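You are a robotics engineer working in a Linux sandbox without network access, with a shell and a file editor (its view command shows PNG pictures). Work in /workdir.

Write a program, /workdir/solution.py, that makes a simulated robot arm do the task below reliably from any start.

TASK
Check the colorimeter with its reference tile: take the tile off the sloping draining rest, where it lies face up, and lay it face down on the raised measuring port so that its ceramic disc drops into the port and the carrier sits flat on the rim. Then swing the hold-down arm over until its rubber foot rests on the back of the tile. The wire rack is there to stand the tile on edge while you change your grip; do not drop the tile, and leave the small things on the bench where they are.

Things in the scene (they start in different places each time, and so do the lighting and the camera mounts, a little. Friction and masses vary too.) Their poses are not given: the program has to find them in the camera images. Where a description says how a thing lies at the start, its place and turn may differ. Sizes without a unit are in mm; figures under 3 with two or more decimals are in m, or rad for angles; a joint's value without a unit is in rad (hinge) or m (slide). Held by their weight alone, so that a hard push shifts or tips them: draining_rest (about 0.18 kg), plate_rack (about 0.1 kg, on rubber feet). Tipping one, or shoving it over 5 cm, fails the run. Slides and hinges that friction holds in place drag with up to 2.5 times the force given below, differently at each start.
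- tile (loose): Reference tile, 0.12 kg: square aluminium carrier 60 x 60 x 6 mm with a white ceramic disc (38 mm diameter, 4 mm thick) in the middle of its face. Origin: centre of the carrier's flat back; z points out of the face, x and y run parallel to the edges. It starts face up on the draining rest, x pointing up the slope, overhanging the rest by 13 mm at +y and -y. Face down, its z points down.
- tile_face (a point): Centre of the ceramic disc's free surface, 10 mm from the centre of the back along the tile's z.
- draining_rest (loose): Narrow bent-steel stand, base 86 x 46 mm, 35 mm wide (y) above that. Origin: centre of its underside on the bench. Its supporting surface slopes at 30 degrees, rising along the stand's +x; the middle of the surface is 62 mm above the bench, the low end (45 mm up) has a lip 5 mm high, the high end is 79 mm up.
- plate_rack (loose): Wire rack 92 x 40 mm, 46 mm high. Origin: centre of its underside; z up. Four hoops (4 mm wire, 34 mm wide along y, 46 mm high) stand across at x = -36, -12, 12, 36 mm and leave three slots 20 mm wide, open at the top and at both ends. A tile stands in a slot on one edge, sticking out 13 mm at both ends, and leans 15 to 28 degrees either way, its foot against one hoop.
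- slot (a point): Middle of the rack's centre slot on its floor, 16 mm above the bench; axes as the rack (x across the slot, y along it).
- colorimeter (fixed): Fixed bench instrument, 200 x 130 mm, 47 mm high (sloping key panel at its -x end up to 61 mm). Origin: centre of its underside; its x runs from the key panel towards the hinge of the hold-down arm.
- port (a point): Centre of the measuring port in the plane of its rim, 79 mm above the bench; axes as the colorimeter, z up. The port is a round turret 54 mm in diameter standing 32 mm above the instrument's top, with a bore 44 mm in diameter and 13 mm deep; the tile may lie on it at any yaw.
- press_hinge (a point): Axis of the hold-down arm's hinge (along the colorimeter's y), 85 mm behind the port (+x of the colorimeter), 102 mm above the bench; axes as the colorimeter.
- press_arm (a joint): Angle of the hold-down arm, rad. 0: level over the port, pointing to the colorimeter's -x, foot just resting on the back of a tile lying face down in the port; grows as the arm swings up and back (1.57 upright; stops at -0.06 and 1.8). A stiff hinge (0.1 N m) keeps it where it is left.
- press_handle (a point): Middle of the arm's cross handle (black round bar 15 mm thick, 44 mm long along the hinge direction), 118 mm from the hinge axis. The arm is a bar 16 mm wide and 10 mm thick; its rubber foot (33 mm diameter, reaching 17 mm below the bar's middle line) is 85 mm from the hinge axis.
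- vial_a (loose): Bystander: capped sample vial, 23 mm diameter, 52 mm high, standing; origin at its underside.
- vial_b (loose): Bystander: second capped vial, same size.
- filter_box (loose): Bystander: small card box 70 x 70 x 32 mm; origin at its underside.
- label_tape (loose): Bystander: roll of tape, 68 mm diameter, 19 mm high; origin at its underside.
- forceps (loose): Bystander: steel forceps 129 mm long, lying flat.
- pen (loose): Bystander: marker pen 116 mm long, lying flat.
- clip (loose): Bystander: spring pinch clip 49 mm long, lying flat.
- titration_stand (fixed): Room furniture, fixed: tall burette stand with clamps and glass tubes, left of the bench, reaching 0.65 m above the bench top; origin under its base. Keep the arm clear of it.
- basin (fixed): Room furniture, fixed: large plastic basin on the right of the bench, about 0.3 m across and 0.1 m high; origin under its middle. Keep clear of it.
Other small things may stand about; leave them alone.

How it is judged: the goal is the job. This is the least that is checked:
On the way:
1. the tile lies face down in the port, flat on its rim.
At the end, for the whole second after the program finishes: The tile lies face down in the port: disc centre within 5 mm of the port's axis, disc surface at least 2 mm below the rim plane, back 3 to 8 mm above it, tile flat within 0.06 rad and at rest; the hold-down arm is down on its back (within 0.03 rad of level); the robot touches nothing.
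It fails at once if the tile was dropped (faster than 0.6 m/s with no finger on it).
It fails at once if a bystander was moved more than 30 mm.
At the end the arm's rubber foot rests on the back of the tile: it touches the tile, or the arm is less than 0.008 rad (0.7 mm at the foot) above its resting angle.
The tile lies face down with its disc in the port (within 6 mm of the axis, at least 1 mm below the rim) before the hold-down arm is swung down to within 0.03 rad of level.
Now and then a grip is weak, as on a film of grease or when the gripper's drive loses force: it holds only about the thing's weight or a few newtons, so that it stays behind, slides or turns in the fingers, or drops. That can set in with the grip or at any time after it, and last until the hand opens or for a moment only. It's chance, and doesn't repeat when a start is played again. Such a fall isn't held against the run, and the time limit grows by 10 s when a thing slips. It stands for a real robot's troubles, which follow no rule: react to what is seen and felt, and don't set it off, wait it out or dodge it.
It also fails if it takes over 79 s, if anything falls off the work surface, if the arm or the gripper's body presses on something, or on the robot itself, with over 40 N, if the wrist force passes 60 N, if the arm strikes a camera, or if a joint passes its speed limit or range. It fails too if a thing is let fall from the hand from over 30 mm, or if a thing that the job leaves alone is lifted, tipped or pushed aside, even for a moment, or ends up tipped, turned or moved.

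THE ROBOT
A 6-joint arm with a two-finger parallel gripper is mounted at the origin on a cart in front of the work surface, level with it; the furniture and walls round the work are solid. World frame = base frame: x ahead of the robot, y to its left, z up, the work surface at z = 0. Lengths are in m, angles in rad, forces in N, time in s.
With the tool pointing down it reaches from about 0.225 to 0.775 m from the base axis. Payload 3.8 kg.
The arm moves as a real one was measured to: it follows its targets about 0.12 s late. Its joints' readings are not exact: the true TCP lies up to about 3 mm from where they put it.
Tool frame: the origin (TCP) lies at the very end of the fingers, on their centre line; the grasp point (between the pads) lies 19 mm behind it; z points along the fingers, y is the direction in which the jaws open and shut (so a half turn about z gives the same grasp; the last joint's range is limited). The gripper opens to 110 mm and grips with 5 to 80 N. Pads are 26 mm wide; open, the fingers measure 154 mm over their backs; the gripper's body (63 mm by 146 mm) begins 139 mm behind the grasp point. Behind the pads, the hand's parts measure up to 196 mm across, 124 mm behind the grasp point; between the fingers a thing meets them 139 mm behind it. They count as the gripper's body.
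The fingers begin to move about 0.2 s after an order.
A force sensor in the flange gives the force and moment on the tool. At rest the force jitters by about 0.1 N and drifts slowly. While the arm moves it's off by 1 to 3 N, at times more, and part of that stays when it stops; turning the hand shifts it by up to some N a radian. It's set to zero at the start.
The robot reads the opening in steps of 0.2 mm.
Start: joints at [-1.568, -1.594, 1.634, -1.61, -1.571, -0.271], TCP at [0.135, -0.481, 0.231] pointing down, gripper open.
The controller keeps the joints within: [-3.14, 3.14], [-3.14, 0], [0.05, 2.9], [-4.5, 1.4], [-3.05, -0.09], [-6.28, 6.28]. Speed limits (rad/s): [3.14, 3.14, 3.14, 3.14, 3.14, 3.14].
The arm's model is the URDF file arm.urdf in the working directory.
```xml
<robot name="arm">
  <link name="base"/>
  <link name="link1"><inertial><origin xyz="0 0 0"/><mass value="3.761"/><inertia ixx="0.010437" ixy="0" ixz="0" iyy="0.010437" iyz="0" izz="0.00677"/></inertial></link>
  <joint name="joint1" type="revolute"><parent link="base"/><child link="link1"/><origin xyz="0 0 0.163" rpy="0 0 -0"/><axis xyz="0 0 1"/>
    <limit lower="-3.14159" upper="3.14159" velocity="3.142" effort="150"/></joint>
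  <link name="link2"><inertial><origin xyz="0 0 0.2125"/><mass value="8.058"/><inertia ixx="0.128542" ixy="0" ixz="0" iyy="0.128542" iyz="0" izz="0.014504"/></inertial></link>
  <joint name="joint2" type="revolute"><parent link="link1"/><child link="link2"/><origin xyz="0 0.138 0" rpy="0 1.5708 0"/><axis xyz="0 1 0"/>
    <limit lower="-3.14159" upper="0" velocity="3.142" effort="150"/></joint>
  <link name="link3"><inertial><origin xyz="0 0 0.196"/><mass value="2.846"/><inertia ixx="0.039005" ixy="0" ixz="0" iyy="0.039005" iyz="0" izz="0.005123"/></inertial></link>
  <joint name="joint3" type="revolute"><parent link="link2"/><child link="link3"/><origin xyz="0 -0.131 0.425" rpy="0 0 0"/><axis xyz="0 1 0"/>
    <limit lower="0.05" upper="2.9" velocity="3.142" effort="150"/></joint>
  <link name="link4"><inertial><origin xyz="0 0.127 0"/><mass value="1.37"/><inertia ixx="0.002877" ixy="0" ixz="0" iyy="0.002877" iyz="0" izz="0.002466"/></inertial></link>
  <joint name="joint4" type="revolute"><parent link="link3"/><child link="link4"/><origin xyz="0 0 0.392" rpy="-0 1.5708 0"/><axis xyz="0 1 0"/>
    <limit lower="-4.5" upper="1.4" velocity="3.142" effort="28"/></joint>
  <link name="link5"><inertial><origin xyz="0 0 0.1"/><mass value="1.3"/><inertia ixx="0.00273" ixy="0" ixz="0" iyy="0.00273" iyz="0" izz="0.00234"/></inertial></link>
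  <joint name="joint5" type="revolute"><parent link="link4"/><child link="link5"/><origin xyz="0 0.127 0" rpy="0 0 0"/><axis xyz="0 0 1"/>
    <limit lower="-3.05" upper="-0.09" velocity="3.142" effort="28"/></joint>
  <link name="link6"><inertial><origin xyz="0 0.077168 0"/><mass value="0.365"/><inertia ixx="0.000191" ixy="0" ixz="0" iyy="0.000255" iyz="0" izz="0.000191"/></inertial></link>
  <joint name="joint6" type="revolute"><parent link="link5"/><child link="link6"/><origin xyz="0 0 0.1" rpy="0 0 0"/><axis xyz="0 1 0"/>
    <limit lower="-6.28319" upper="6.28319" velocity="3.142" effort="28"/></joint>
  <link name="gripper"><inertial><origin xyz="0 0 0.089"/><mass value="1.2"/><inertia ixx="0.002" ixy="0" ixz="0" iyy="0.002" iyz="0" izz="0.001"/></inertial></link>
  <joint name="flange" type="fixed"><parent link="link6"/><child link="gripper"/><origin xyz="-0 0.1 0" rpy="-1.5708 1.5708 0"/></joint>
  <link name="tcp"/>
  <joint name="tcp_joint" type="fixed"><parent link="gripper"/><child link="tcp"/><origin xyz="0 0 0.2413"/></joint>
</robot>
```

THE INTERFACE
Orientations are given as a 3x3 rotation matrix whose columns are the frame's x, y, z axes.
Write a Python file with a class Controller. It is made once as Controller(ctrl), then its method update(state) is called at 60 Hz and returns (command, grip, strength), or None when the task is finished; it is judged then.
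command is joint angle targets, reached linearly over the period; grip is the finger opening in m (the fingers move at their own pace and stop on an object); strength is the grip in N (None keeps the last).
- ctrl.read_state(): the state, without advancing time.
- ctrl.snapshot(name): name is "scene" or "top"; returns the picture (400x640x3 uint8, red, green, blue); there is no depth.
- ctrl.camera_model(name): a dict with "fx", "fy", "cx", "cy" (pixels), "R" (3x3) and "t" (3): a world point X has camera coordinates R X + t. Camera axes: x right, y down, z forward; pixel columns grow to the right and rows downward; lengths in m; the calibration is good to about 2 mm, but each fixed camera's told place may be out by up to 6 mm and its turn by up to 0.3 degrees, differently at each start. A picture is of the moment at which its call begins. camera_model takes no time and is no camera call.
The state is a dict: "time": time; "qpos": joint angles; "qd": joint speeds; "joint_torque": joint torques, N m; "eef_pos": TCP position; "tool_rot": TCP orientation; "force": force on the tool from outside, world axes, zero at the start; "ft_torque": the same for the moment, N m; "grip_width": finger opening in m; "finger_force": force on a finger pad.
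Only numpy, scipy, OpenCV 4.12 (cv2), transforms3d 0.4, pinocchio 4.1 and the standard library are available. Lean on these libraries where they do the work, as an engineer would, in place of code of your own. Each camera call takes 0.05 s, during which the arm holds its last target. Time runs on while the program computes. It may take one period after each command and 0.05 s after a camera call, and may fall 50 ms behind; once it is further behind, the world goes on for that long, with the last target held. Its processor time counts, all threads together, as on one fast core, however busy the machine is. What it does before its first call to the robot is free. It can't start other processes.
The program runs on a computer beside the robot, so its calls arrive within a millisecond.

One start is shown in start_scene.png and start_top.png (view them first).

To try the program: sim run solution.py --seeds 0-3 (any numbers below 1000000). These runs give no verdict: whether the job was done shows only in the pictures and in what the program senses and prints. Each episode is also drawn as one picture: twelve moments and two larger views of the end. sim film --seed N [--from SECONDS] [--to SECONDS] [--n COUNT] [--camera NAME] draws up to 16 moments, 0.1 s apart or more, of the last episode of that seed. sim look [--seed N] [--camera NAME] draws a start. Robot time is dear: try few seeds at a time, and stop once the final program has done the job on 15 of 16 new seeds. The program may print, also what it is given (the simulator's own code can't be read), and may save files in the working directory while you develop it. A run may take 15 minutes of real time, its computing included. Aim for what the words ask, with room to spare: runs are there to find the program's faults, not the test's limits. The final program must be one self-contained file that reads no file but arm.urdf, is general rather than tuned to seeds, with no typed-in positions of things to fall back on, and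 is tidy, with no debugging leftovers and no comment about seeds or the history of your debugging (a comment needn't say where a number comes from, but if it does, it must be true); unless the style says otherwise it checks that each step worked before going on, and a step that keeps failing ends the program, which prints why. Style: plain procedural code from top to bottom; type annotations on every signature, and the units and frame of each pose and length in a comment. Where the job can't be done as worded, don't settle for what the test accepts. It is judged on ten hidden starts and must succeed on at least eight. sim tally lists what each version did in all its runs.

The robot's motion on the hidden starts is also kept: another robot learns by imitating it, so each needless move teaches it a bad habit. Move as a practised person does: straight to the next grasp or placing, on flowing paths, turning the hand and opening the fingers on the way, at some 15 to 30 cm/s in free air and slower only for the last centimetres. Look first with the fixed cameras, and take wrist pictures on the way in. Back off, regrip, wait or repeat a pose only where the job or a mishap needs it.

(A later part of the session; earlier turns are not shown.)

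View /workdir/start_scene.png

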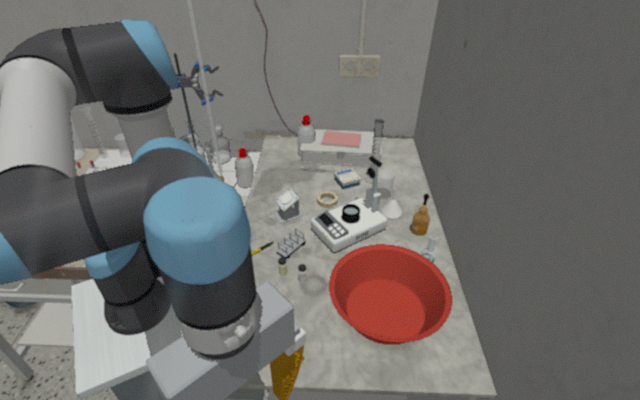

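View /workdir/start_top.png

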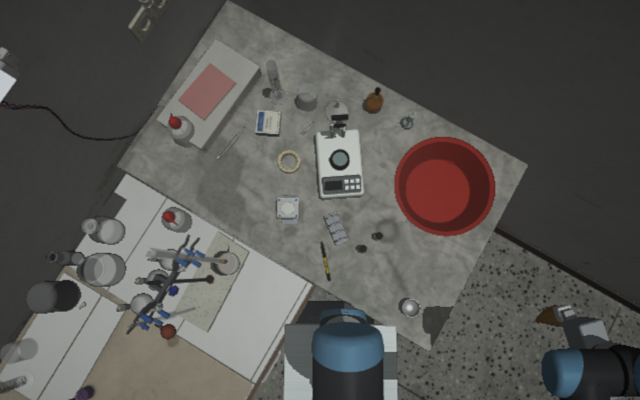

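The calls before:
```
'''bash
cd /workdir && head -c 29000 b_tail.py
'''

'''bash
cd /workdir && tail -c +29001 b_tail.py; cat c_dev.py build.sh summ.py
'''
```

```text

# ---------------------------------------------------------------------- what the program knows

@dataclass
class Run:
    """The robot's command state and the things as last located."""
    ctrl: Any
    state: dict[str, Any]
    q: Array                     # last joint targets
    aims: Array                  # the latest hand poses aimed at; the command is their weighted mean
    opening: float = 0.11        # ordered finger opening
    work: Work | None = None     # the computation going on between commands
    result: Any = None           # what the last such computation gave
    cameras: dict[str, Camera] = field(default_factory=dict)
    offset: Array = field(default_factory=lambda: np.zeros(3))  # true hand minus the joints' one
    calibrated: bool = False
    raw_views: list[View] = field(default_factory=list)  # top and scene before any move, cameras as told
    port_pixels: dict[str, Array] = field(default_factory=dict)
    port: Array | None = None    # x, y, yaw of the colorimeter
    rest: Array | None = None    # x, y, yaw
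    rack: Array | None = None    # x, y, yaw
    stand: Array | None = None   # x, y
    basin: Array | None = None   # x, y, radius
    press_angle: float = 0.0
    tile: Pose | None = None     # where the tile lies while it is not held
    held: Pose | None = None     # the tile's pose in the hand's frame while it is held
    blocked: list[Pose] = field(default_factory=list)  # grasps that the fingers could not get down to
    doubtful: bool = False       # whether there is reason to think that it has slipped there


def first_views(run: Run) -> list[View]:
    """The pictures from before the first move, with the cameras as now calibrated."""
    return [view._replace(camera=camera) for view, camera in zip(run.raw_views, run.cameras.values())]


def tile_in_hand(hand: Pose, tile: Pose) -> Pose:
    """The tile's pose in the hand's frame once the jaws have centred and squared it."""
    x, _, z = apply(np.linalg.inv(frame(*hand)), tile[:3])
    return np.array([x, 0, z, 0, tile[4] - hand[4]])


def hand_for(tile: Pose, held: Pose) -> Pose:
    """The hand's pose that brings the held tile to this pose."""
    turn = tile[3], tile[4] - held[4]
    return np.r_[tile[:3] - apply(frame(0, 0, 0, *turn), held[:3]), turn]


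def tile_for(hand: Pose, held: Pose) -> Pose:
    return np.r_[apply(frame(*hand), held[:3]), hand[3], hand[4] + held[4]]


# ----------------------------------------------------------------------------------- planning

SET_LEAN = np.radians(11)   # the tile is let go in the slot leaning this far towards its face
REST_LEAN = np.radians(19)  # and then tips about this far, against the hoop
SET_HEEL, REST_HEEL = 0.0078, 0.0095  # the foot of its back from the slot's middle, likewise
MARGIN = 0.012              # kept round the gripper's body and the wrist
WIDE, NARROW = 0.090, 0.074  # finger openings for a first approach and next to a well-known tile
TILTS = np.radians(np.arange(-60, 61, 4))


def tile_in_slot(rack: Array, yaw: float, lean: float, heel: float) -> Pose:
    """The tile standing in the middle slot with its face towards -x of the given yaw.

    heel is how far the foot of its back is from the slot's middle; lean is towards the face.
    """
    turn = frame(0, 0, 0, yaw, -np.pi / 2 - lean)
    foot = apply(frame(rack[0], rack[1], SLOT_FLOOR + 0.006 * np.sin(lean), yaw), (heel, 0, 0))
    return np.r_[foot + apply(turn, (TILE_WIDTH / 2, 0, 0.003)), yaw, -np.pi / 2 - lean]


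def tile_on_port(port: Array, yaw: float) -> Pose:
    return np.array([port[0], port[1], PORT_HEIGHT + 0.003, yaw, -np.pi])


def obstacles(run: Run) -> list[tuple[Array, Array]]:
    """Boxes round the known things: the transform into each box's frame, and its half sizes."""
    def block(base: Array, xs: tuple[float, float], half_width: float, zs: tuple[float, float]) -> tuple[Array, Array]:
        middle = base @ frame(np.mean(xs), 0, np.mean(zs))
        return np.linalg.inv(middle), np.array([np.ptp(xs) / 2, half_width, np.ptp(zs) / 2])

    port, rest, rack = (frame(x, y, 0, yaw) for x, y, yaw in (run.port, run.rest, run.rack))
    boxes = [block(port, (-0.115, 0.1), 0.065, (0, 0.047)), block(port, (-0.115, -0.05), 0.065, (0, 0.061)),
             block(port, (-0.022, 0.022), 0.022, (0, PORT_HEIGHT)), block(port, (0.07, 0.1), 0.025, (0, 0.115)),
             block(press_frame(run.port, run.press_angle), (-0.135, 0), 0.03, (-0.025, 0.015)),
             block(rest, (-0.034, 0), 0.018, (0, 0.062)), block(rest, (0, 0.032), 0.018, (0, 0.08)),
             block(rack, (-0.046, 0.046), 0.02, (0, 0.046))]
    if run.stand is not None:
        stand = frame(*run.stand) @ frame(y=0.075)  # the rest of it lies to the left of that tube
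        boxes += [block(stand, (-0.08, 0.025), 0.1, (0, 0.65)), block(stand, (-0.08, 0.07), 0.105, (0.31, 0.5))]
    if run.basin is not None:
        radius = run.basin[2]
        boxes += [block(frame(*run.basin[:2], 0, yaw), (-radius, radius), radius / 2, (0, BASIN_HEIGHT))
                  for yaw in np.arange(3) * np.pi / 3]
    return boxes


FINGER_POINTS = np.array([(x, y, z) for x in (-0.013, 0.013) for y, z in
                          [(0.001, -0.019), (0.009, -0.005), *FINGER_PROFILE[1:5], (0.043, 0.125), (0, 0.02), (0, 0.06)]])
BODY_POINTS = box((-0.032, 0.032), np.linspace(-0.073, 0.073, 6), (0.139, 0.18, 0.222))
TILE_POINTS = box(np.linspace(*TILE_EDGES, 3), np.linspace(*TILE_EDGES, 3), (0.002,))


def crowding(boxes: list[tuple[Array, Array]], hand: Pose, opening: float, held: Pose | None = None) -> float:
    """How far (m) the robot would reach into the margins round things and itself; 1 if out of reach."""
    bearing = np.arctan2(hand[1], hand[0]) - 0.3
    q = solve_joints(hand, np.array([bearing, -1.5, 1.9, -1.97, -np.pi / 2, nearest_turn(bearing - hand[3], 0.0)]))
    if q is None:
        return 1.0
    at, arm = frame(*hand), link_balls(q)
    finger = FINGER_POINTS + (0, opening / 2, 0)
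    near = [apply(at, finger), apply(at, finger * (1, -1, 1))]
    if held is not None:
        near.append(apply(at @ frame(*held), TILE_POINTS))
    bulky = np.vstack([apply(at, BODY_POINTS), arm[30:]])
    bulky_margin = np.r_[np.zeros(len(BODY_POINTS)), LINK_RADII[30:]] + MARGIN
    points = np.vstack([*near, bulky, arm[10:30]])
    margin = np.r_[np.full(sum(map(len, near)), 0.004), bulky_margin, LINK_RADII[10:30]]
    depth = 0.0
    for into_box, half in boxes:
        outside = np.abs(apply(into_box, points)) - half
        distance = np.linalg.norm(np.maximum(outside, 0), axis=1) + np.minimum(outside.max(1), 0)
        depth += max(0.0, (margin - distance).max())
    # Room is left for things that are not looked for: low ones within the arm's reach, tall ones beyond.
    clutter = np.interp(np.hypot(bulky[:, 0], bulky[:, 1]) + 0.7 * bulky_margin,
                        (0.72, 0.76, 0.8, 0.83), (0.06, 0.16, 0.16, 0.23))
    depth += max(0.0, (clutter + 0.8 * bulky_margin - bulky[:, 2]).max())
    wrist = np.r_[:len(BODY_POINTS), len(bulky) - 25:len(bulky)]
    gaps = np.linalg.norm(bulky[wrist, None] - arm[:20], axis=2) - bulky_margin[wrist, None] - LINK_RADII[:20]
    return depth + max(0.0, -gaps.min())


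def effort(boxes: list[tuple[Array, Array]], hand: Pose) -> float:
    """The cost of working at a hand pose: crowding above all, then steep tilts."""
    return 500 * crowding(boxes, hand, NARROW) + (hand[4] / np.radians(50)) ** 4


def grasp_of(tile: Pose, tilt: float) -> Pose:
    """The hand on the tile's middle, or as low as its tips can go without touching the bench."""
    lowest = 0.002 + TIP * np.cos(tilt) + 0.013 * abs(np.sin(tilt))
    return np.r_[tile[:2], max(tile[2], lowest), tile[3], tilt]


def picking_effort(run: Run, boxes: list[tuple[Array, Array]], grasp: Pose) -> float:
    """Nothing if the tile is held already, and much for a grasp like one that was found blocked."""
    if run.held is not None:
        return 0.0
    return effort(boxes, grasp) + 15 * sum(np.abs((grasp - other) / (0.01, 0.01, 0.01, 0.3, 0.25)).max() < 1
                                           for other in run.blocked)


class Plan(NamedTuple):
    cost: float
    grasp: Pose   # of the hand
    goal: Pose    # of the tile
    place: str    # "port", "rack" or "rest"


def cheapest(plans: Iterable[Plan]) -> Plan:
    return min(plans, key=lambda plan: plan.cost, default=Plan(np.inf, np.zeros(5), np.zeros(5), "port"))


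def plan_to_port(run: Run, tile: Pose, grasps: Iterable[Pose]) -> Plan:
    """The best of the grasps for taking the tile straight to the port, and at which yaw."""
    boxes, best = obstacles(run), cheapest([])
    for grasp in grasps:
        held = tile_in_hand(grasp, tile)
        if abs(np.pi + held[4]) > TILTS[-1]:
            continue
        picking = picking_effort(run, boxes, grasp)
        for yaw in run.port[2] + np.radians([0, -20, 20, -40, 40, -65, 65, -90, 90]):
            goal = tile_on_port(run.port, yaw)
            cost = picking + 0.3 * (goal[3] - tile[3]) ** 2 + 1.0 * (yaw - run.port[2]) ** 2
            if cost < best.cost:
                best = cheapest([best, Plan(cost + effort(boxes, hand_for(goal, held)), grasp, goal, "port")])
    return best


def plan_to_rack(run: Run, tile: Pose, grasps: Sequence[Pose]) -> Plan:
    """The same for the rack, with the tile facing either way; the cost covers the way on to the port."""
    boxes, best = obstacles(run), cheapest([])
    for yaw in sorted(run.rack[2] + np.array([0, np.pi, -np.pi]), key=lambda yaw: abs(yaw - tile[3])):
        turning = 1.0 + 0.5 * (yaw - tile[3]) ** 2
        if turning > best.cost:
            break
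        goal, leaning = tile_in_slot(run.rack, yaw, SET_LEAN, SET_HEEL), tile_in_slot(run.rack, yaw, REST_LEAN, REST_HEEL)
        onward = plan_to_port(run, leaning, [grasp_of(leaning, tilt) for tilt in TILTS]).cost
        for grasp in grasps:
            release = hand_for(goal, tile_in_hand(grasp, tile))
            if abs(release[4]) <= TILTS[-1]:
                picking = picking_effort(run, boxes, grasp)
                best = cheapest([best, Plan(picking + effort(boxes, release) + turning + onward, grasp, goal, "rack")])
    return best


def plan_to_rest(run: Run, tile: Pose, grasps: Sequence[Pose]) -> Plan:
    """The same for putting a face-up tile back on the rest, to start the job afresh."""
    boxes, goal = obstacles(run), tile_on_rest(run.rest)
    if np.linalg.norm(tile[:3] - goal[:3]) < 0.01:
        return cheapest([])
    goal[:3] = apply(frame(*goal), (0.002, 0, 0))  # just up the slope from the lip
    releases = [(grasp, hand_for(goal, tile_in_hand(grasp, tile))) for grasp in grasps]
    return cheapest(Plan(7 + picking_effort(run, boxes, grasp) + effort(boxes, release) + 0.5 * (goal[3] - tile[3]) ** 2,
                         grasp, goal, "rest") for grasp, release in releases if abs(release[4]) <= TILTS[-1])


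def plan_for(run: Run, tile: Pose, grasps: Sequence[Pose]) -> Plan:
    """Straight to the port if the hand can tilt enough for that in comfort, else by a way round."""
    direct = plan_to_port(run, tile, grasps)
    if direct.cost < 12:
        return direct
    return cheapest([direct, plan_to_rack(run, tile, grasps), plan_to_rest(run, tile, grasps)])


def plan_pick(run: Run, tile: Pose) -> Plan:
    return plan_for(run, tile, [grasp_of(tile, tilt) for tilt in TILTS])


def ways_to_hold(tile: Array) -> list[Pose]:
    """The poses that describe a tile (4x4) with a level pair of edges along y."""
    poses = []
    for quarter in range(4):
        _, y, z = (tile @ frame(yaw=quarter * np.pi / 2))[:3, :3].T
        yaw = np.arctan2(-y[0], y[1])
        pitch = nearest_turn(np.arctan2(z[0] * np.cos(yaw) + z[1] * np.sin(yaw), z[2]), -np.pi / 2)
        if abs(y[2]) < 0.45 and abs(pitch + np.pi / 2) < 2.3:
            poses.append(np.r_[tile[:3, 3], yaw, pitch])
    return poses


def litter_at_fingers(run: Run, tile: Pose) -> float:
    """A cost for things that the first top picture shows where the fingers would come down."""
    top = first_views(run)[0]
    edges = cv2.morphologyEx(log_grey(top), cv2.MORPH_GRADIENT, np.ones((3, 3)))
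    spots = apply(frame(*tile[:4]), box(np.linspace(-0.016, 0.016, 7), (-0.052, -0.044, -0.036, 0.036, 0.044, 0.052), (0,)))
    columns, rows = np.round(project(top.camera, spots)).astype(int).T
    return 20.0 * np.mean(edges[rows, columns] > 0.2) if tile[2] < 0.04 else 0.0


def point_on(start: Pose, goal: Pose, bulge: Array, share: float) -> Pose:
    return start + share * (goal - start) + np.r_[bulge, 0, 0] * np.sin(np.pi * share)


BULGES = sorted((np.array([x, y, z]) for x, y in ((0, 0), (0.05, -0.03), (0, -0.06), (0.08, -0.08), (-0.05, 0))
                 for z in (0, 0.025, 0.05, 0.09, 0.14)), key=np.linalg.norm)


def clear_bulge(run: Run, goal: Pose) -> Array:
    """The least bulge (m) of the straight path that takes the robot, and what it holds, clear to the goal."""
    boxes, start = obstacles(run), run.aims[-1]
    count = 3 + int(np.linalg.norm((goal - start) * (1, 1, 1, 0.15, 0.25)) / 0.03)
    shares = sorted(np.linspace(0, 1, count)[1:-1], key=lambda share: abs(share - 0.5))
    best, least = None, MARGIN
    at_ends = max(crowding(boxes, end, run.opening, run.held) for end in (start, goal))
    for bulge in BULGES:
        depth = 0.0
        for share in shares:
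            depth = max(depth, crowding(boxes, point_on(start, goal, bulge, share), run.opening, run.held))
            if depth >= max(least, at_ends + 0.001):
                break
        else:
            best, least = bulge, depth
            if depth <= at_ends:
                break
    note("arc", best, least, at_ends)
    if best is None:
        raise Failure("there is no clear path for the arm")
    return best


# ------------------------------------------------------------------------------------- moving

FREE_SPEED = 0.27   # m/s in free air
LIFT_SPEED = 0.16   # m/s straight up or down
NEAR_SPEED = 0.10   # m/s round the tile
TOUCH_SPEED = 0.014  # m/s when feeling for a surface
TURN_SPEED = 1.25   # rad/s of the hand
JOINT_SPEED = 2.0   # rad/s
GRIP_FORCE = 25.0   # N
SHUT = 0.048        # the opening ordered for a grip; the fingers reach it only without the tile
SMOOTHING = np.sin(np.linspace(0, np.pi, 22)[1:-1])  # weights that round off the corners of a path
SMOOTHING /= SMOOTHING.sum()
WORK_SLICE = 0.009  # s of computing between two commands


def hand_now(run: Run) -> Pose:
    """The hand's pose as measured."""
    hand = hand_frame(np.asarray(run.state["qpos"]))
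    yaw = nearest_turn(np.arctan2(-hand[0, 1], hand[1, 1]), run.aims[-1, 3])
    return np.r_[hand[:3, 3] + run.offset, yaw, np.arctan2(-hand[2, 0], hand[2, 2])]


def set_offset(run: Run, offset: Array) -> None:
    """Take a new estimate of the hand's offset without moving the arm."""
    run.aims[:, :3] += offset - run.offset
    run.offset = offset


def tick(run: Run, aim: Pose) -> Steps:
    """One control period: watch the grip, go on with the computation in hand, command the smoothed aim."""
    if run.held is not None:
        run.doubtful |= run.state["finger_force"] < 0.6 * GRIP_FORCE
        if run.state["grip_width"] < SHUT + 0.002:
            run.held = None
            raise Mishap("the tile slipped out of the fingers")
    deadline = time.process_time() + WORK_SLICE
    while run.work is not None and time.process_time() < deadline:
        try:
            next(run.work)
        except StopIteration as done:
            run.work, run.result = None, done.value
    run.aims = np.vstack([run.aims[1:], aim])
    q = solve_joints(SMOOTHING @ run.aims - np.r_[run.offset, 0, 0], run.q)
    if q is None or np.abs(q - run.q).max() > 2.9 * PERIOD:
        raise Failure("the arm cannot follow the planned path")
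    run.q = q
    yield q, run.opening, GRIP_FORCE


def path_to(run: Run, goal: Pose, speed: float, bulge: Array = np.zeros(3)) -> list[Pose]:
    """One aim per period on the way to the goal, as fast as the speed, the turn and the joints allow."""
    start, shares = run.aims[-1], np.linspace(0, 1, 9)
    marks, joints = np.array([point_on(start, goal, bulge, share) for share in shares]), [run.q]
    for mark in marks:
        joints.append(solve_joints(mark - np.r_[run.offset, 0, 0], joints[-1]))
        if joints[-1] is None:
            raise Failure("the planned path is out of reach")
    legs = np.diff(marks, axis=0)
    seconds = np.max([np.linalg.norm(legs[:, :3], axis=1) / speed, np.linalg.norm(legs[:, 3:], axis=1) / TURN_SPEED,
                      np.abs(np.diff(joints[1:], axis=0)).max(1) / JOINT_SPEED], axis=0)
    times = np.r_[0, np.cumsum(seconds + 1e-6)]
    moments = np.linspace(0, times[-1], 2 + int(times[-1] / PERIOD))[1:]
    return [point_on(start, goal, bulge, share) for share in np.interp(moments, times, shares)]


def glide(run: Run, goal: Pose, speed: float, bulge: Array = np.zeros(3)) -> Steps:
    """Aim along to the goal. The arm trails behind, so that the next move flows out of this one."""
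    for aim in path_to(run, goal, speed, bulge):
        yield from tick(run, aim)


def travel(run: Run, goal: Pose) -> Steps:
    yield from glide(run, goal, FREE_SPEED, clear_bulge(run, goal))


def hold(run: Run, seconds: float, until: Callable[[], bool] = lambda: False) -> Steps:
    for _ in range(round(seconds / PERIOD)):
        if until():
            break
        yield from tick(run, run.aims[-1])


def outcome(run: Run) -> Steps:
    """The result of the computation in hand, waiting for it if need be."""
    yield from hold(run, 0.6, lambda: run.work is None)
    if run.work is not None:
        run.work, run.result = None, finish(run.work)
    return run.result


def take_view(run: Run, name: str) -> View:
    state = run.ctrl.read_state()
    image, q = np.float32(run.ctrl.snapshot(name)), np.asarray(state["qpos"])
    return View(run.cameras[name], image, clear_of_arm(run.cameras[name], q, image.shape[:2]), q, state["grip_width"])


def glide_and_look(run: Run, goal: Pose, speed: float, study: Callable[[list[View]], Work], after: float) -> Steps:
    """Glide on, take both pictures `after` seconds into the move, and study them on the way."""
    path, first = path_to(run, goal, speed), round(after / PERIOD)
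    views = []
    for i in range(max(len(path), first + 5)):
        if i in (first, first + 4):
            views.append(take_view(run, "scene" if views else "top"))
        if i == first + 4:
            note("views", views)
            run.work = study(views)
        yield from tick(run, path[min(i, len(path) - 1)])


def lower_until_touch(run: Run, way: Sequence[tuple[Pose, float]], push: float, settle: float = 0.35) -> Steps:
    """Go through the (pose, speed) pairs, and stop where the upward force rises by `push`.

    The arm is given `settle` seconds to catch up at the end. Returns whether it touched.
    """
    forces = [run.state["force"][2]]
    for i, (goal, speed) in enumerate(way):
        for aim in path_to(run, goal, speed) + [goal] * round(settle / PERIOD) * (i == len(way) - 1):
            yield from tick(run, aim)
            forces.append(run.state["force"][2])
            if forces[-1] - np.median(forces[-45:]) > push:
                run.aims[:], run.q = hand_now(run), np.asarray(run.state["qpos"])
                return True
    return False


# ------------------------------------------------------------------------------------ the job

def survey(run: Run) -> None:
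    """Find the colorimeter, the tile on its rest, the rack and the stand."""
    run.cameras = {name: run.ctrl.camera_model(name) | optics for name, optics in OPTICS.items()}
    run.raw_views = [take_view(run, name) for name in OPTICS]
    note("views", run.raw_views)
    run.port_pixels = {name: project(run.cameras[name], np.r_[place, PORT_HEIGHT])
                       for name, place in zip(OPTICS, find_port(*run.raw_views))}
    run.cameras, _ = calibrate(run.cameras, run.port_pixels, {}, np.zeros(3))
    views = first_views(run)
    port = at_height(run.cameras["top"], run.port_pixels["top"], PORT_HEIGHT)[:2]
    yaw, run.press_angle = find_press_arm(views, port)
    run.port = np.r_[port, yaw]
    from_port = np.abs((GRID - port) @ frame(yaw=yaw)[:2, :2])
    allowed = IN_REACH & (from_port > (0.135, 0.08)).any(2)
    run.rest = find_rest(views, allowed)
    run.rack = find_rack(views, allowed & (np.linalg.norm(GRID - run.rest[:2], axis=2) > 0.05))
    run.stand, run.basin = find_stand(*views), find_basin(views[0])
    run.tile = tile_on_rest(run.rest)
    note("survey", run.port, run.rest, run.rack, run.stand, run.press_angle)


def calibrate_on_fingers(run: Run, views: list[View]) -> Work:
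    """Correct the cameras by where they see the fingers, and with them the places of the things."""
    hand, pixels = hand_frame(views[0].q)[:3, 3], {}
    for name, view in zip(OPTICS, views):
        pixel = yield from find_fingers(view)
        if pixel is not None:
            pixels[name] = pixel + project(view.camera, hand) - project(view.camera, hand_frame(view.q)[:3, 3])
    if "top" not in pixels:
        raise Failure("the fingers are not to be seen, so the cameras cannot be calibrated")
    told = {name: view.camera for name, view in zip(OPTICS, run.raw_views)}
    cameras, offset = calibrate(told, run.port_pixels, pixels, hand)
    for place, z in ((run.port, PORT_HEIGHT), (run.rest, 0.068), (run.rack, 0.025)):
        place[:2] = at_height(cameras["top"], project(run.cameras["top"], np.r_[place[:2], z]), z)[:2]
    run.cameras, run.tile, run.calibrated = cameras, tile_on_rest(run.rest), True
    note("calibrated", offset, run.port, run.rest, run.rack)
    return offset, views[1]._replace(camera=cameras["scene"])


def refine_rack(run: Run, views: list[View]) -> Work:
    """Fit the rack again, from where it was thought to be."""
    views = [without_fingers(view, run.offset) for view in views]
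    found = yield from fit(views, rack_shape, run.rack, PLANAR_STEP, PLANAR_SPREAD, 5)
    note("rack again", found.x - run.rack, found.evidence)
    if found.evidence > 200:
        run.rack = found.x


def pick_up(run: Run, grasp: Pose) -> Steps:
    """Take the tile at this hand pose."""
    apart = apply(np.linalg.inv(frame(*run.aims[-1])), grasp[:3])
    if np.linalg.norm(apart) < 0.035 and abs(apart[1]) < 0.004 and abs(grasp[3] - run.aims[-1, 3]) < 0.1:
        yield from glide(run, grasp, NEAR_SPEED)  # the open fingers are still on both sides of the tile
        yield from hold(run, 0.2)
    else:
        if run.aims[-1, 2] < 0.1:
            yield from glide(run, raised(run.aims[-1], 0.07), LIFT_SPEED)
        run.opening = NARROW if run.calibrated else WIDE
        yield from travel(run, raised(grasp, max(0.09, 0.12 - grasp[2])))
        if not run.calibrated:
            yield from glide_and_look(run, raised(grasp, 0.04), 0.09, lambda views: calibrate_on_fingers(run, views), 0.3)
            offset, scene = yield from outcome(run)
            set_offset(run, offset)
            run.work = refine_rack(run, [*first_views(run), scene])
            grasp = grasp_of(run.tile, grasp[4])
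        yield from go_down_to(run, grasp)
    run.opening = SHUT
    yield from hold(run, 0.25)
    yield from hold(run, 1.0, lambda: run.state["finger_force"] > 0.8 * GRIP_FORCE or run.state["grip_width"] < SHUT + 0.002)
    note("closed", run.state["grip_width"], run.state["finger_force"])
    if not -0.007 < run.state["grip_width"] - TILE_WIDTH < 0.003:
        raise Mishap("the fingers did not close on the tile's edges")
    run.held, run.doubtful = tile_in_hand(hand_now(run), run.tile), False


def go_down_to(run: Run, grasp: Pose) -> Steps:
    """Lower the open fingers round the tile; for one that lies on the bench, until they touch that."""
    if grasp[2] > run.tile[2] + 0.004:
        way = [(raised(grasp, 0.03), LIFT_SPEED), (raised(grasp, 0.006), 0.05), (raised(grasp, -0.008), TOUCH_SPEED)]
        touched = yield from lower_until_touch(run, way, 4.0)
        note("bench touch", touched, hand_now(run)[2] - grasp[2])
        yield from glide(run, raised(run.aims[-1], 0.001), 0.05)
    else:
        touched = yield from lower_until_touch(run, [(raised(grasp, 0.02), NEAR_SPEED), (grasp, 0.07)], 7.0, 0.2)
    if touched and hand_now(run)[2] > grasp[2] + 0.006:
        run.blocked.append(grasp)
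        raise Mishap("the fingers met something on the way down to the tile")


def carry_to(run: Run, above: Pose) -> Steps:
    """Lift the tile and carry it to this pose, then see how it is held while starting down."""
    yield from glide(run, raised(run.aims[-1], float(np.clip(0.11 - run.aims[-1, 2], 0.04, 0.1))), LIFT_SPEED)
    hover, expected, tilted = hand_for(above, run.held), run.held, run.doubtful
    if tilted:  # a steeper tilt takes the wrist out of the top camera's way
        shows = [np.r_[hover[:2], hover[2] + 0.025, hover[3], tilt] for tilt in (-0.75, 0.6)]
        hover = min(shows, key=lambda show: effort(obstacles(run), show) + 2 * abs(show[4] - hover[4]))
    yield from travel(run, hover)
    yield from glide_and_look(run, raised(hover, -0.025), 0.05,
                              lambda views: find_held_tile(views, expected, run.offset, run.doubtful), 0.25)
    held, offset = yield from outcome(run)
    note("held", held - expected, offset)
    set_offset(run, offset)
    run.held, run.doubtful = held, False
    if abs(held[4] - expected[4]) > 0.3 and effort(obstacles(run), hand_for(raised(above, -0.05), held)) > 4:
        raise Mishap("the tile has turned in the fingers")
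    if tilted or np.linalg.norm((held - expected) * (1, 1, 1, 0, 0.04)) > 0.007:
        yield from glide(run, hand_for(raised(above, -0.02), held), NEAR_SPEED)


def set_down(run: Run, way: Sequence[tuple[Pose, float]], goal: Pose, place: str) -> Steps:
    """Lower the tile through the (pose, speed) pairs, feel for its support at the goal, and let go."""
    way = [*way, (raised(goal, -0.006), TOUCH_SPEED)]
    touched = yield from lower_until_touch(run, [(hand_for(tile, run.held), speed) for tile, speed in way], 4.0)
    tile = tile_for(hand_now(run), run.held)
    note("touch", place, touched, tile[2] - goal[2])
    if tile[2] - goal[2] > 0.012:
        run.doubtful = True
        raise Mishap(f"the tile was stopped short of {place}")
    run.tile, run.held, run.opening = tile, None, NARROW
    yield from hold(run, 1.0, lambda: run.state["grip_width"] > TILE_WIDTH + 0.004)


def stand_in_rack(run: Run, yaw: float) -> Steps:
    """Stand the held tile in the middle slot: in upright, then tipped towards its face."""
    yield from outcome(run)
    upright, leaning = tile_in_slot(run.rack, yaw, 0.04, 0.0055), tile_in_slot(run.rack, yaw, SET_LEAN, SET_HEEL)
    yield from carry_to(run, raised(upright, 0.068))
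    way = [(raised(upright, 0.035), 0.05), (raised(upright, 0.018), 0.055), (raised(leaning, 0.005), 0.04)]
    yield from set_down(run, way, leaning, "the rack's floor")
    run.tile = tile_in_slot(run.rack, yaw, REST_LEAN, REST_HEEL)


def lay_on_rest(run: Run, goal: Pose) -> Steps:
    yield from carry_to(run, raised(goal, 0.055))
    yield from set_down(run, [(raised(goal, 0.02), 0.05), (raised(goal, 0.005), 0.045)], goal, "the rest")
    run.tile = tile_on_rest(run.rest)


def lay_on_port(run: Run, yaw: float) -> Steps:
    """Lay the held tile on the port, and see from on the way to the handle that it is seated."""
    seated = tile_on_port(run.port, yaw)
    yield from carry_to(run, raised(seated, 0.052))
    yield from set_down(run, [(raised(seated, 0.02), 0.05), (raised(seated, 0.006), 0.045)], seated, "the port")
    yield from glide_and_look(
        run, raised(run.aims[-1], 0.07), 0.14,
        lambda views: is_seated([without_fingers(view, run.offset) for view in views], run.port, run.tile), 0.42)
    run.opening = 0.0
    behind = pushing(run, run.press_angle)
    yield from travel(run, np.r_[apply(frame(*behind[:4]), (-0.045, 0, 0.045)), behind[3:]])
    if not (yield from outcome(run)):
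        raise Mishap("the tile is not centred on the port")


def seen_share(view: View, points: Array) -> Array:
    columns, rows = np.clip(project(view.camera, points).astype(int), 0, np.array(view.clear.shape[::-1]) - 1).T
    return view.clear[rows, columns]


def viewing_pose(run: Run, points: Array, earlier: list[View]) -> Pose:
    """A hand pose close by at which the robot hides few of the points, above all of those not seen yet."""
    weights = [2.0 * np.ones(len(points)), np.ones(len(points))]  # top, scene
    for weight, view in zip(itertools.cycle(weights), earlier):
        weight *= 1 - 0.8 * seen_share(view, points)
    boxes, here, best = obstacles(run), run.aims[-1], (np.inf, run.aims[-1])
    for x, y, z, tilt in itertools.product((-0.06, 0, 0.06), (0, -0.08, -0.16, -0.26), (0.17, 0.27), (0.25, 0.6)):
        pose = np.array([here[0] + x, here[1] + y, z, nearest_turn(0.0, here[3], np.pi), tilt]
```

```text
)
        pose[4] *= np.cos(pose[3])
        q = solve_joints(pose, run.q)
        if q is None or crowding(boxes, pose, NARROW) > 0:
            continue
        cost = 1.5 * np.linalg.norm(pose[:3] - here[:3]) + 0.2 * abs(pose[4] - here[4])
        for weight, view in zip(weights, first_views(run)):
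            view = view._replace(clear=clear_of_arm(view.camera, q, view.clear.shape), q=q, opening=NARROW)
            cost += np.mean(weight * (1 - seen_share(without_fingers(view, run.offset), points)))
        best = min(best, (cost, pose), key=lambda option: option[0])
    return best[1]


def look_for_tile(run: Run) -> Steps:
    """Find the tile after a mishap, taking the hand out of the cameras' way; returns the plan for it."""
    lost_at, views = hand_now(run), []
    run.opening = NARROW
    yield from hold(run, 1.0, lambda: run.state["grip_width"] > NARROW - 0.005)
    yield from glide(run, raised(run.aims[-1], max(0.0, 0.14 - run.aims[-1, 2])), LIFT_SPEED)
    points = np.vstack([cylinder(0.03, (run.tile[2],), *run.tile[:2], 12), cylinder(0.045, (0.02,), *lost_at[:2], 12),
                        cylinder(0.1, (0.02,), *lost_at[:2], 12)])
    allowed = IN_REACH & (np.minimum(np.linalg.norm(GRID - lost_at[:2], axis=2), np.linalg.norm(GRID - run.tile[:2], axis=2)) < 0.2)
    for certain in (240, 150):
        yield from travel(run, viewing_pose(run, points, views))
        yield from hold(run, 0.45)
        views += [without_fingers(take_view(run, name), run.offset) for name in OPTICS]
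        note("views", views)
        found = max(find_supported_tile(views, supported_poses(run), scenery(run))
                    + find_fallen_tile(views, first_views(run), allowed, scenery(run)), key=evidence_of, default=None)
        note("lost", found)
        if found is not None and found.evidence > certain:
            break
    else:
        raise Failure("the tile is nowhere to be seen")
    finish(refine_rack(run, views))
    options = [(plan_pick(run, tile), tile) for tile in ways_to_hold(frame(*found.x))]
    if not options:
        raise Failure("the tile lies too askew to be gripped by its edges")
    plan, run.tile = min(options, key=lambda option: option[0].cost + litter_at_fingers(run, option[1]))
    return plan


def supported_poses(run: Run) -> list[Pose]:
    """The tile where it was last, on the rest, and leaning either way in each slot of the rack."""
    poses = [run.tile, tile_on_rest(run.rest)]
    for turn, slot in itertools.product((0, np.pi), (-0.024, 0, 0.024)):
        middle = apply(frame(*run.rack[:2], 0, run.rack[2]), (slot, 0, 0))
        poses += [tile_in_slot(middle, run.rack[2] + turn, lean, heel)
                  for lean, heel in ((REST_LEAN, REST_HEEL), (-0.45, -0.004))]
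    return poses


def scenery(run: Run) -> Parts:
    """The port, the rack and the rest, with labels that differ from the tile's."""
    eye = eye_of(run.cameras["top"])
    return (relabelled(port_shape(run.port, eye)) + relabelled(rack_shape(run.rack, eye), 8)
            + relabelled(placed(frame(*run.rest[:2], 0, run.rest[2]), REST + REST_WALLS), 8))


def pushing(run: Run, angle: float) -> Pose:
    """The shut hand with the hold-down arm at this angle.

    The tips start behind the handle and roll over onto its top. They climb early, since in the
    crook between handle and bar they would jam.
    """
    handle = apply(press_frame(run.port, angle), (-HANDLE_RADIUS, 0, 0))
    share, yaw = angle / run.press_angle, run.port[2]
    stages = (0.0, 0.28, 0.5, 0.8, 1.0)
    back = np.interp(share, stages, (0.0, 0.011, 0.016, 0.02, 0.0205))
    up = np.interp(share, stages, (0.0065, 0.0065, 0.006, 0.001, -0.007))
    tilt = -0.12 * share ** 2
    return np.r_[apply(frame(*handle, yaw) @ frame(back, 0, up, 0, tilt), (0, 0, TIP)), yaw, tilt]


def swing_arm_down(run: Run) -> Steps:
    """From just in front of the handle, push the arm over until its foot is felt to rest on the tile."""
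    behind = pushing(run, run.press_angle)
    behind[:3] = apply(frame(*behind[:4]), (0.012, 0, 0))
    yield from glide(run, raised(behind, 0.034), 0.2)
    yield from glide(run, behind, 0.14)
    for angle in np.linspace(run.press_angle, 0.25, 12):
        yield from glide(run, pushing(run, angle), 0.16)
    level = pushing(run, 0.0)
    touched = yield from lower_until_touch(run, [(pushing(run, 0.04), 0.07), (raised(level, -0.009), TOUCH_SPEED)], 6.0)
    short = hand_now(run)[2] - level[2]
    note("press touch", touched, short)
    yield from glide(run, raised(run.aims[-1], 0.05), LIFT_SPEED)
    yield from hold(run, 0.45)
    if not touched or short > 0.004:
        raise Failure("the hold-down arm was not felt to stop at the height of a seated tile")


def job(run: Run) -> Steps:
    survey(run)
    mishaps, lost = 0, False
    for _ in range(10):
        try:
            if run.held is not None:
                hand = run.aims[-1]
                plan = plan_for(run, tile_for(hand, run.held), [hand])
            else:
                plan = (yield from look_for_tile(run)) if lost else plan_pick(run, run.tile)
            note("plan", *plan)
            if plan.cost > 40:
                raise Failure("there is no room for the hand to move the tile on")
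            if run.held is None:
                yield from pick_up(run, plan.grasp)
            if plan.place == "port":
                yield from lay_on_port(run, plan.goal[3])
                break
            yield from stand_in_rack(run, plan.goal[3]) if plan.place == "rack" else lay_on_rest(run, plan.goal)
            lost = False
        except Mishap as mishap:
            mishaps, lost, run.work = mishaps + 1, True, None
            print(f"At {run.state['time']:.1f} s {mishap}.")
            if mishaps > 4:
                raise Failure(f"too many tries went wrong; in the last, {mishap}") from None
    else:
        raise Failure("the tile cannot be turned far enough to reach the port")
    yield from swing_arm_down(run)
    note("views", [take_view(run, name) for name in OPTICS])
    print("Done: the tile is on the port and the hold-down arm rests on it.")


class Controller:
    def __init__(self, ctrl: Any) -> None:
        state = ctrl.read_state()
        self.run = Run(ctrl, state, np.asarray(state["qpos"]), np.zeros((len(SMOOTHING), 5)))
        self.run.aims[:] = hand_now(self.run)
        self.steps = job(self.run)

    def update(self, state: dict[str, Any]) -> Command | None:
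        self.run.state = state
        try:
            return next(self.steps, None)
        except Failure as reason:
            print(f"Stopped: {reason}.")
            return None

import pickle, os
LOG=[]; TR=[]; NOW=[0.]; CUR=[None]
def _f(a):
    if isinstance(a,Fit): return f"Fit({_f(a.x)},{a.evidence:.0f})"
    if isinstance(a,(list,tuple)): return '('+' '.join(map(_f,a))+')'
    if isinstance(a,(np.ndarray,float,np.floating)): return str(np.round(np.asarray(a,float),4).tolist())
    return str(a)
def note(k,*a):
    r=CUR[0]
    if k=='views':
        LOG.append((NOW[0],k,dict(v=[(v.camera,np.uint8(v.image),v.q,v.opening) for v in a[0]],**{n:(None if getattr(r,n) is None else np.copy(getattr(r,n))) for n in('held','offset','tile','port','rack','rest')}))); return
    if k not in('port','rest','rack','press','fingers','arc') or VERBOSE: print(f"{NOW[0]:.2f}",k,*map(_f,a))
VERBOSE=False
_C=Controller
class Controller(_C):
    def update(self,state):
        NOW[0]=state['time']; CUR[0]=self.run; t=time.process_time()
        if 'sabotage' in globals(): sabotage(self.run,state)
        out=None
        try: out=super().update(state)
        finally:
            TR.append(np.r_[state['time'],state['eef_pos'],state['force'],state['grip_width'],state['finger_force'],self.run.opening,time.process_time()-t,state['qpos']])
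            if out is None:
                name=f"runs/{int(time.time()*1000)%10**8}.pkl"; pickle.dump((LOG,np.array(TR)),open(name,'wb')); print('log',name)
        return out
cat a_head.py b_tail.py c_dev.py $1 > dev.py
cat a_head.py b_tail.py | grep -v -e '^ *note(' -e '#DEV' > solution.py
import sys,re
for l in open(sys.argv[1]):
    l=l.rstrip()
    if l.startswith('seed') and 'drawn' not in l: print('\n'+l,end='')
    elif 'peaks' in l: print(' ',l.split(': {')[1],end='\n   ')
    else:
        m=re.match(r'\s+([\d.]+) (\w+) (.*)',l)
        if m:
            k=m[2]
            if k=='plan': print(f'plan {float(m[3].split()[0]):.1f} {m[3].split()[-1]};',end=' ')
            elif k in('touch','press','bench'): print(m[3].split()[-2][0]+f'{float(m[3].split()[-1])*1e3:.1f};',end=' ')
            elif k=='held': v=eval(m[3].split('] ')[0]+']'); print(f'held({v[0]*1e3:.0f},{v[2]*1e3:.0f},{v[4]:.2f});',end=' ')
            elif k in('seated','lost','rivals'): print(k,m[3][:110]+';',end=' ')
        elif 'drawn' not in l and 'printed' not in l: print('<'+l.strip()[:150]+'>',end=' ')
print()
```

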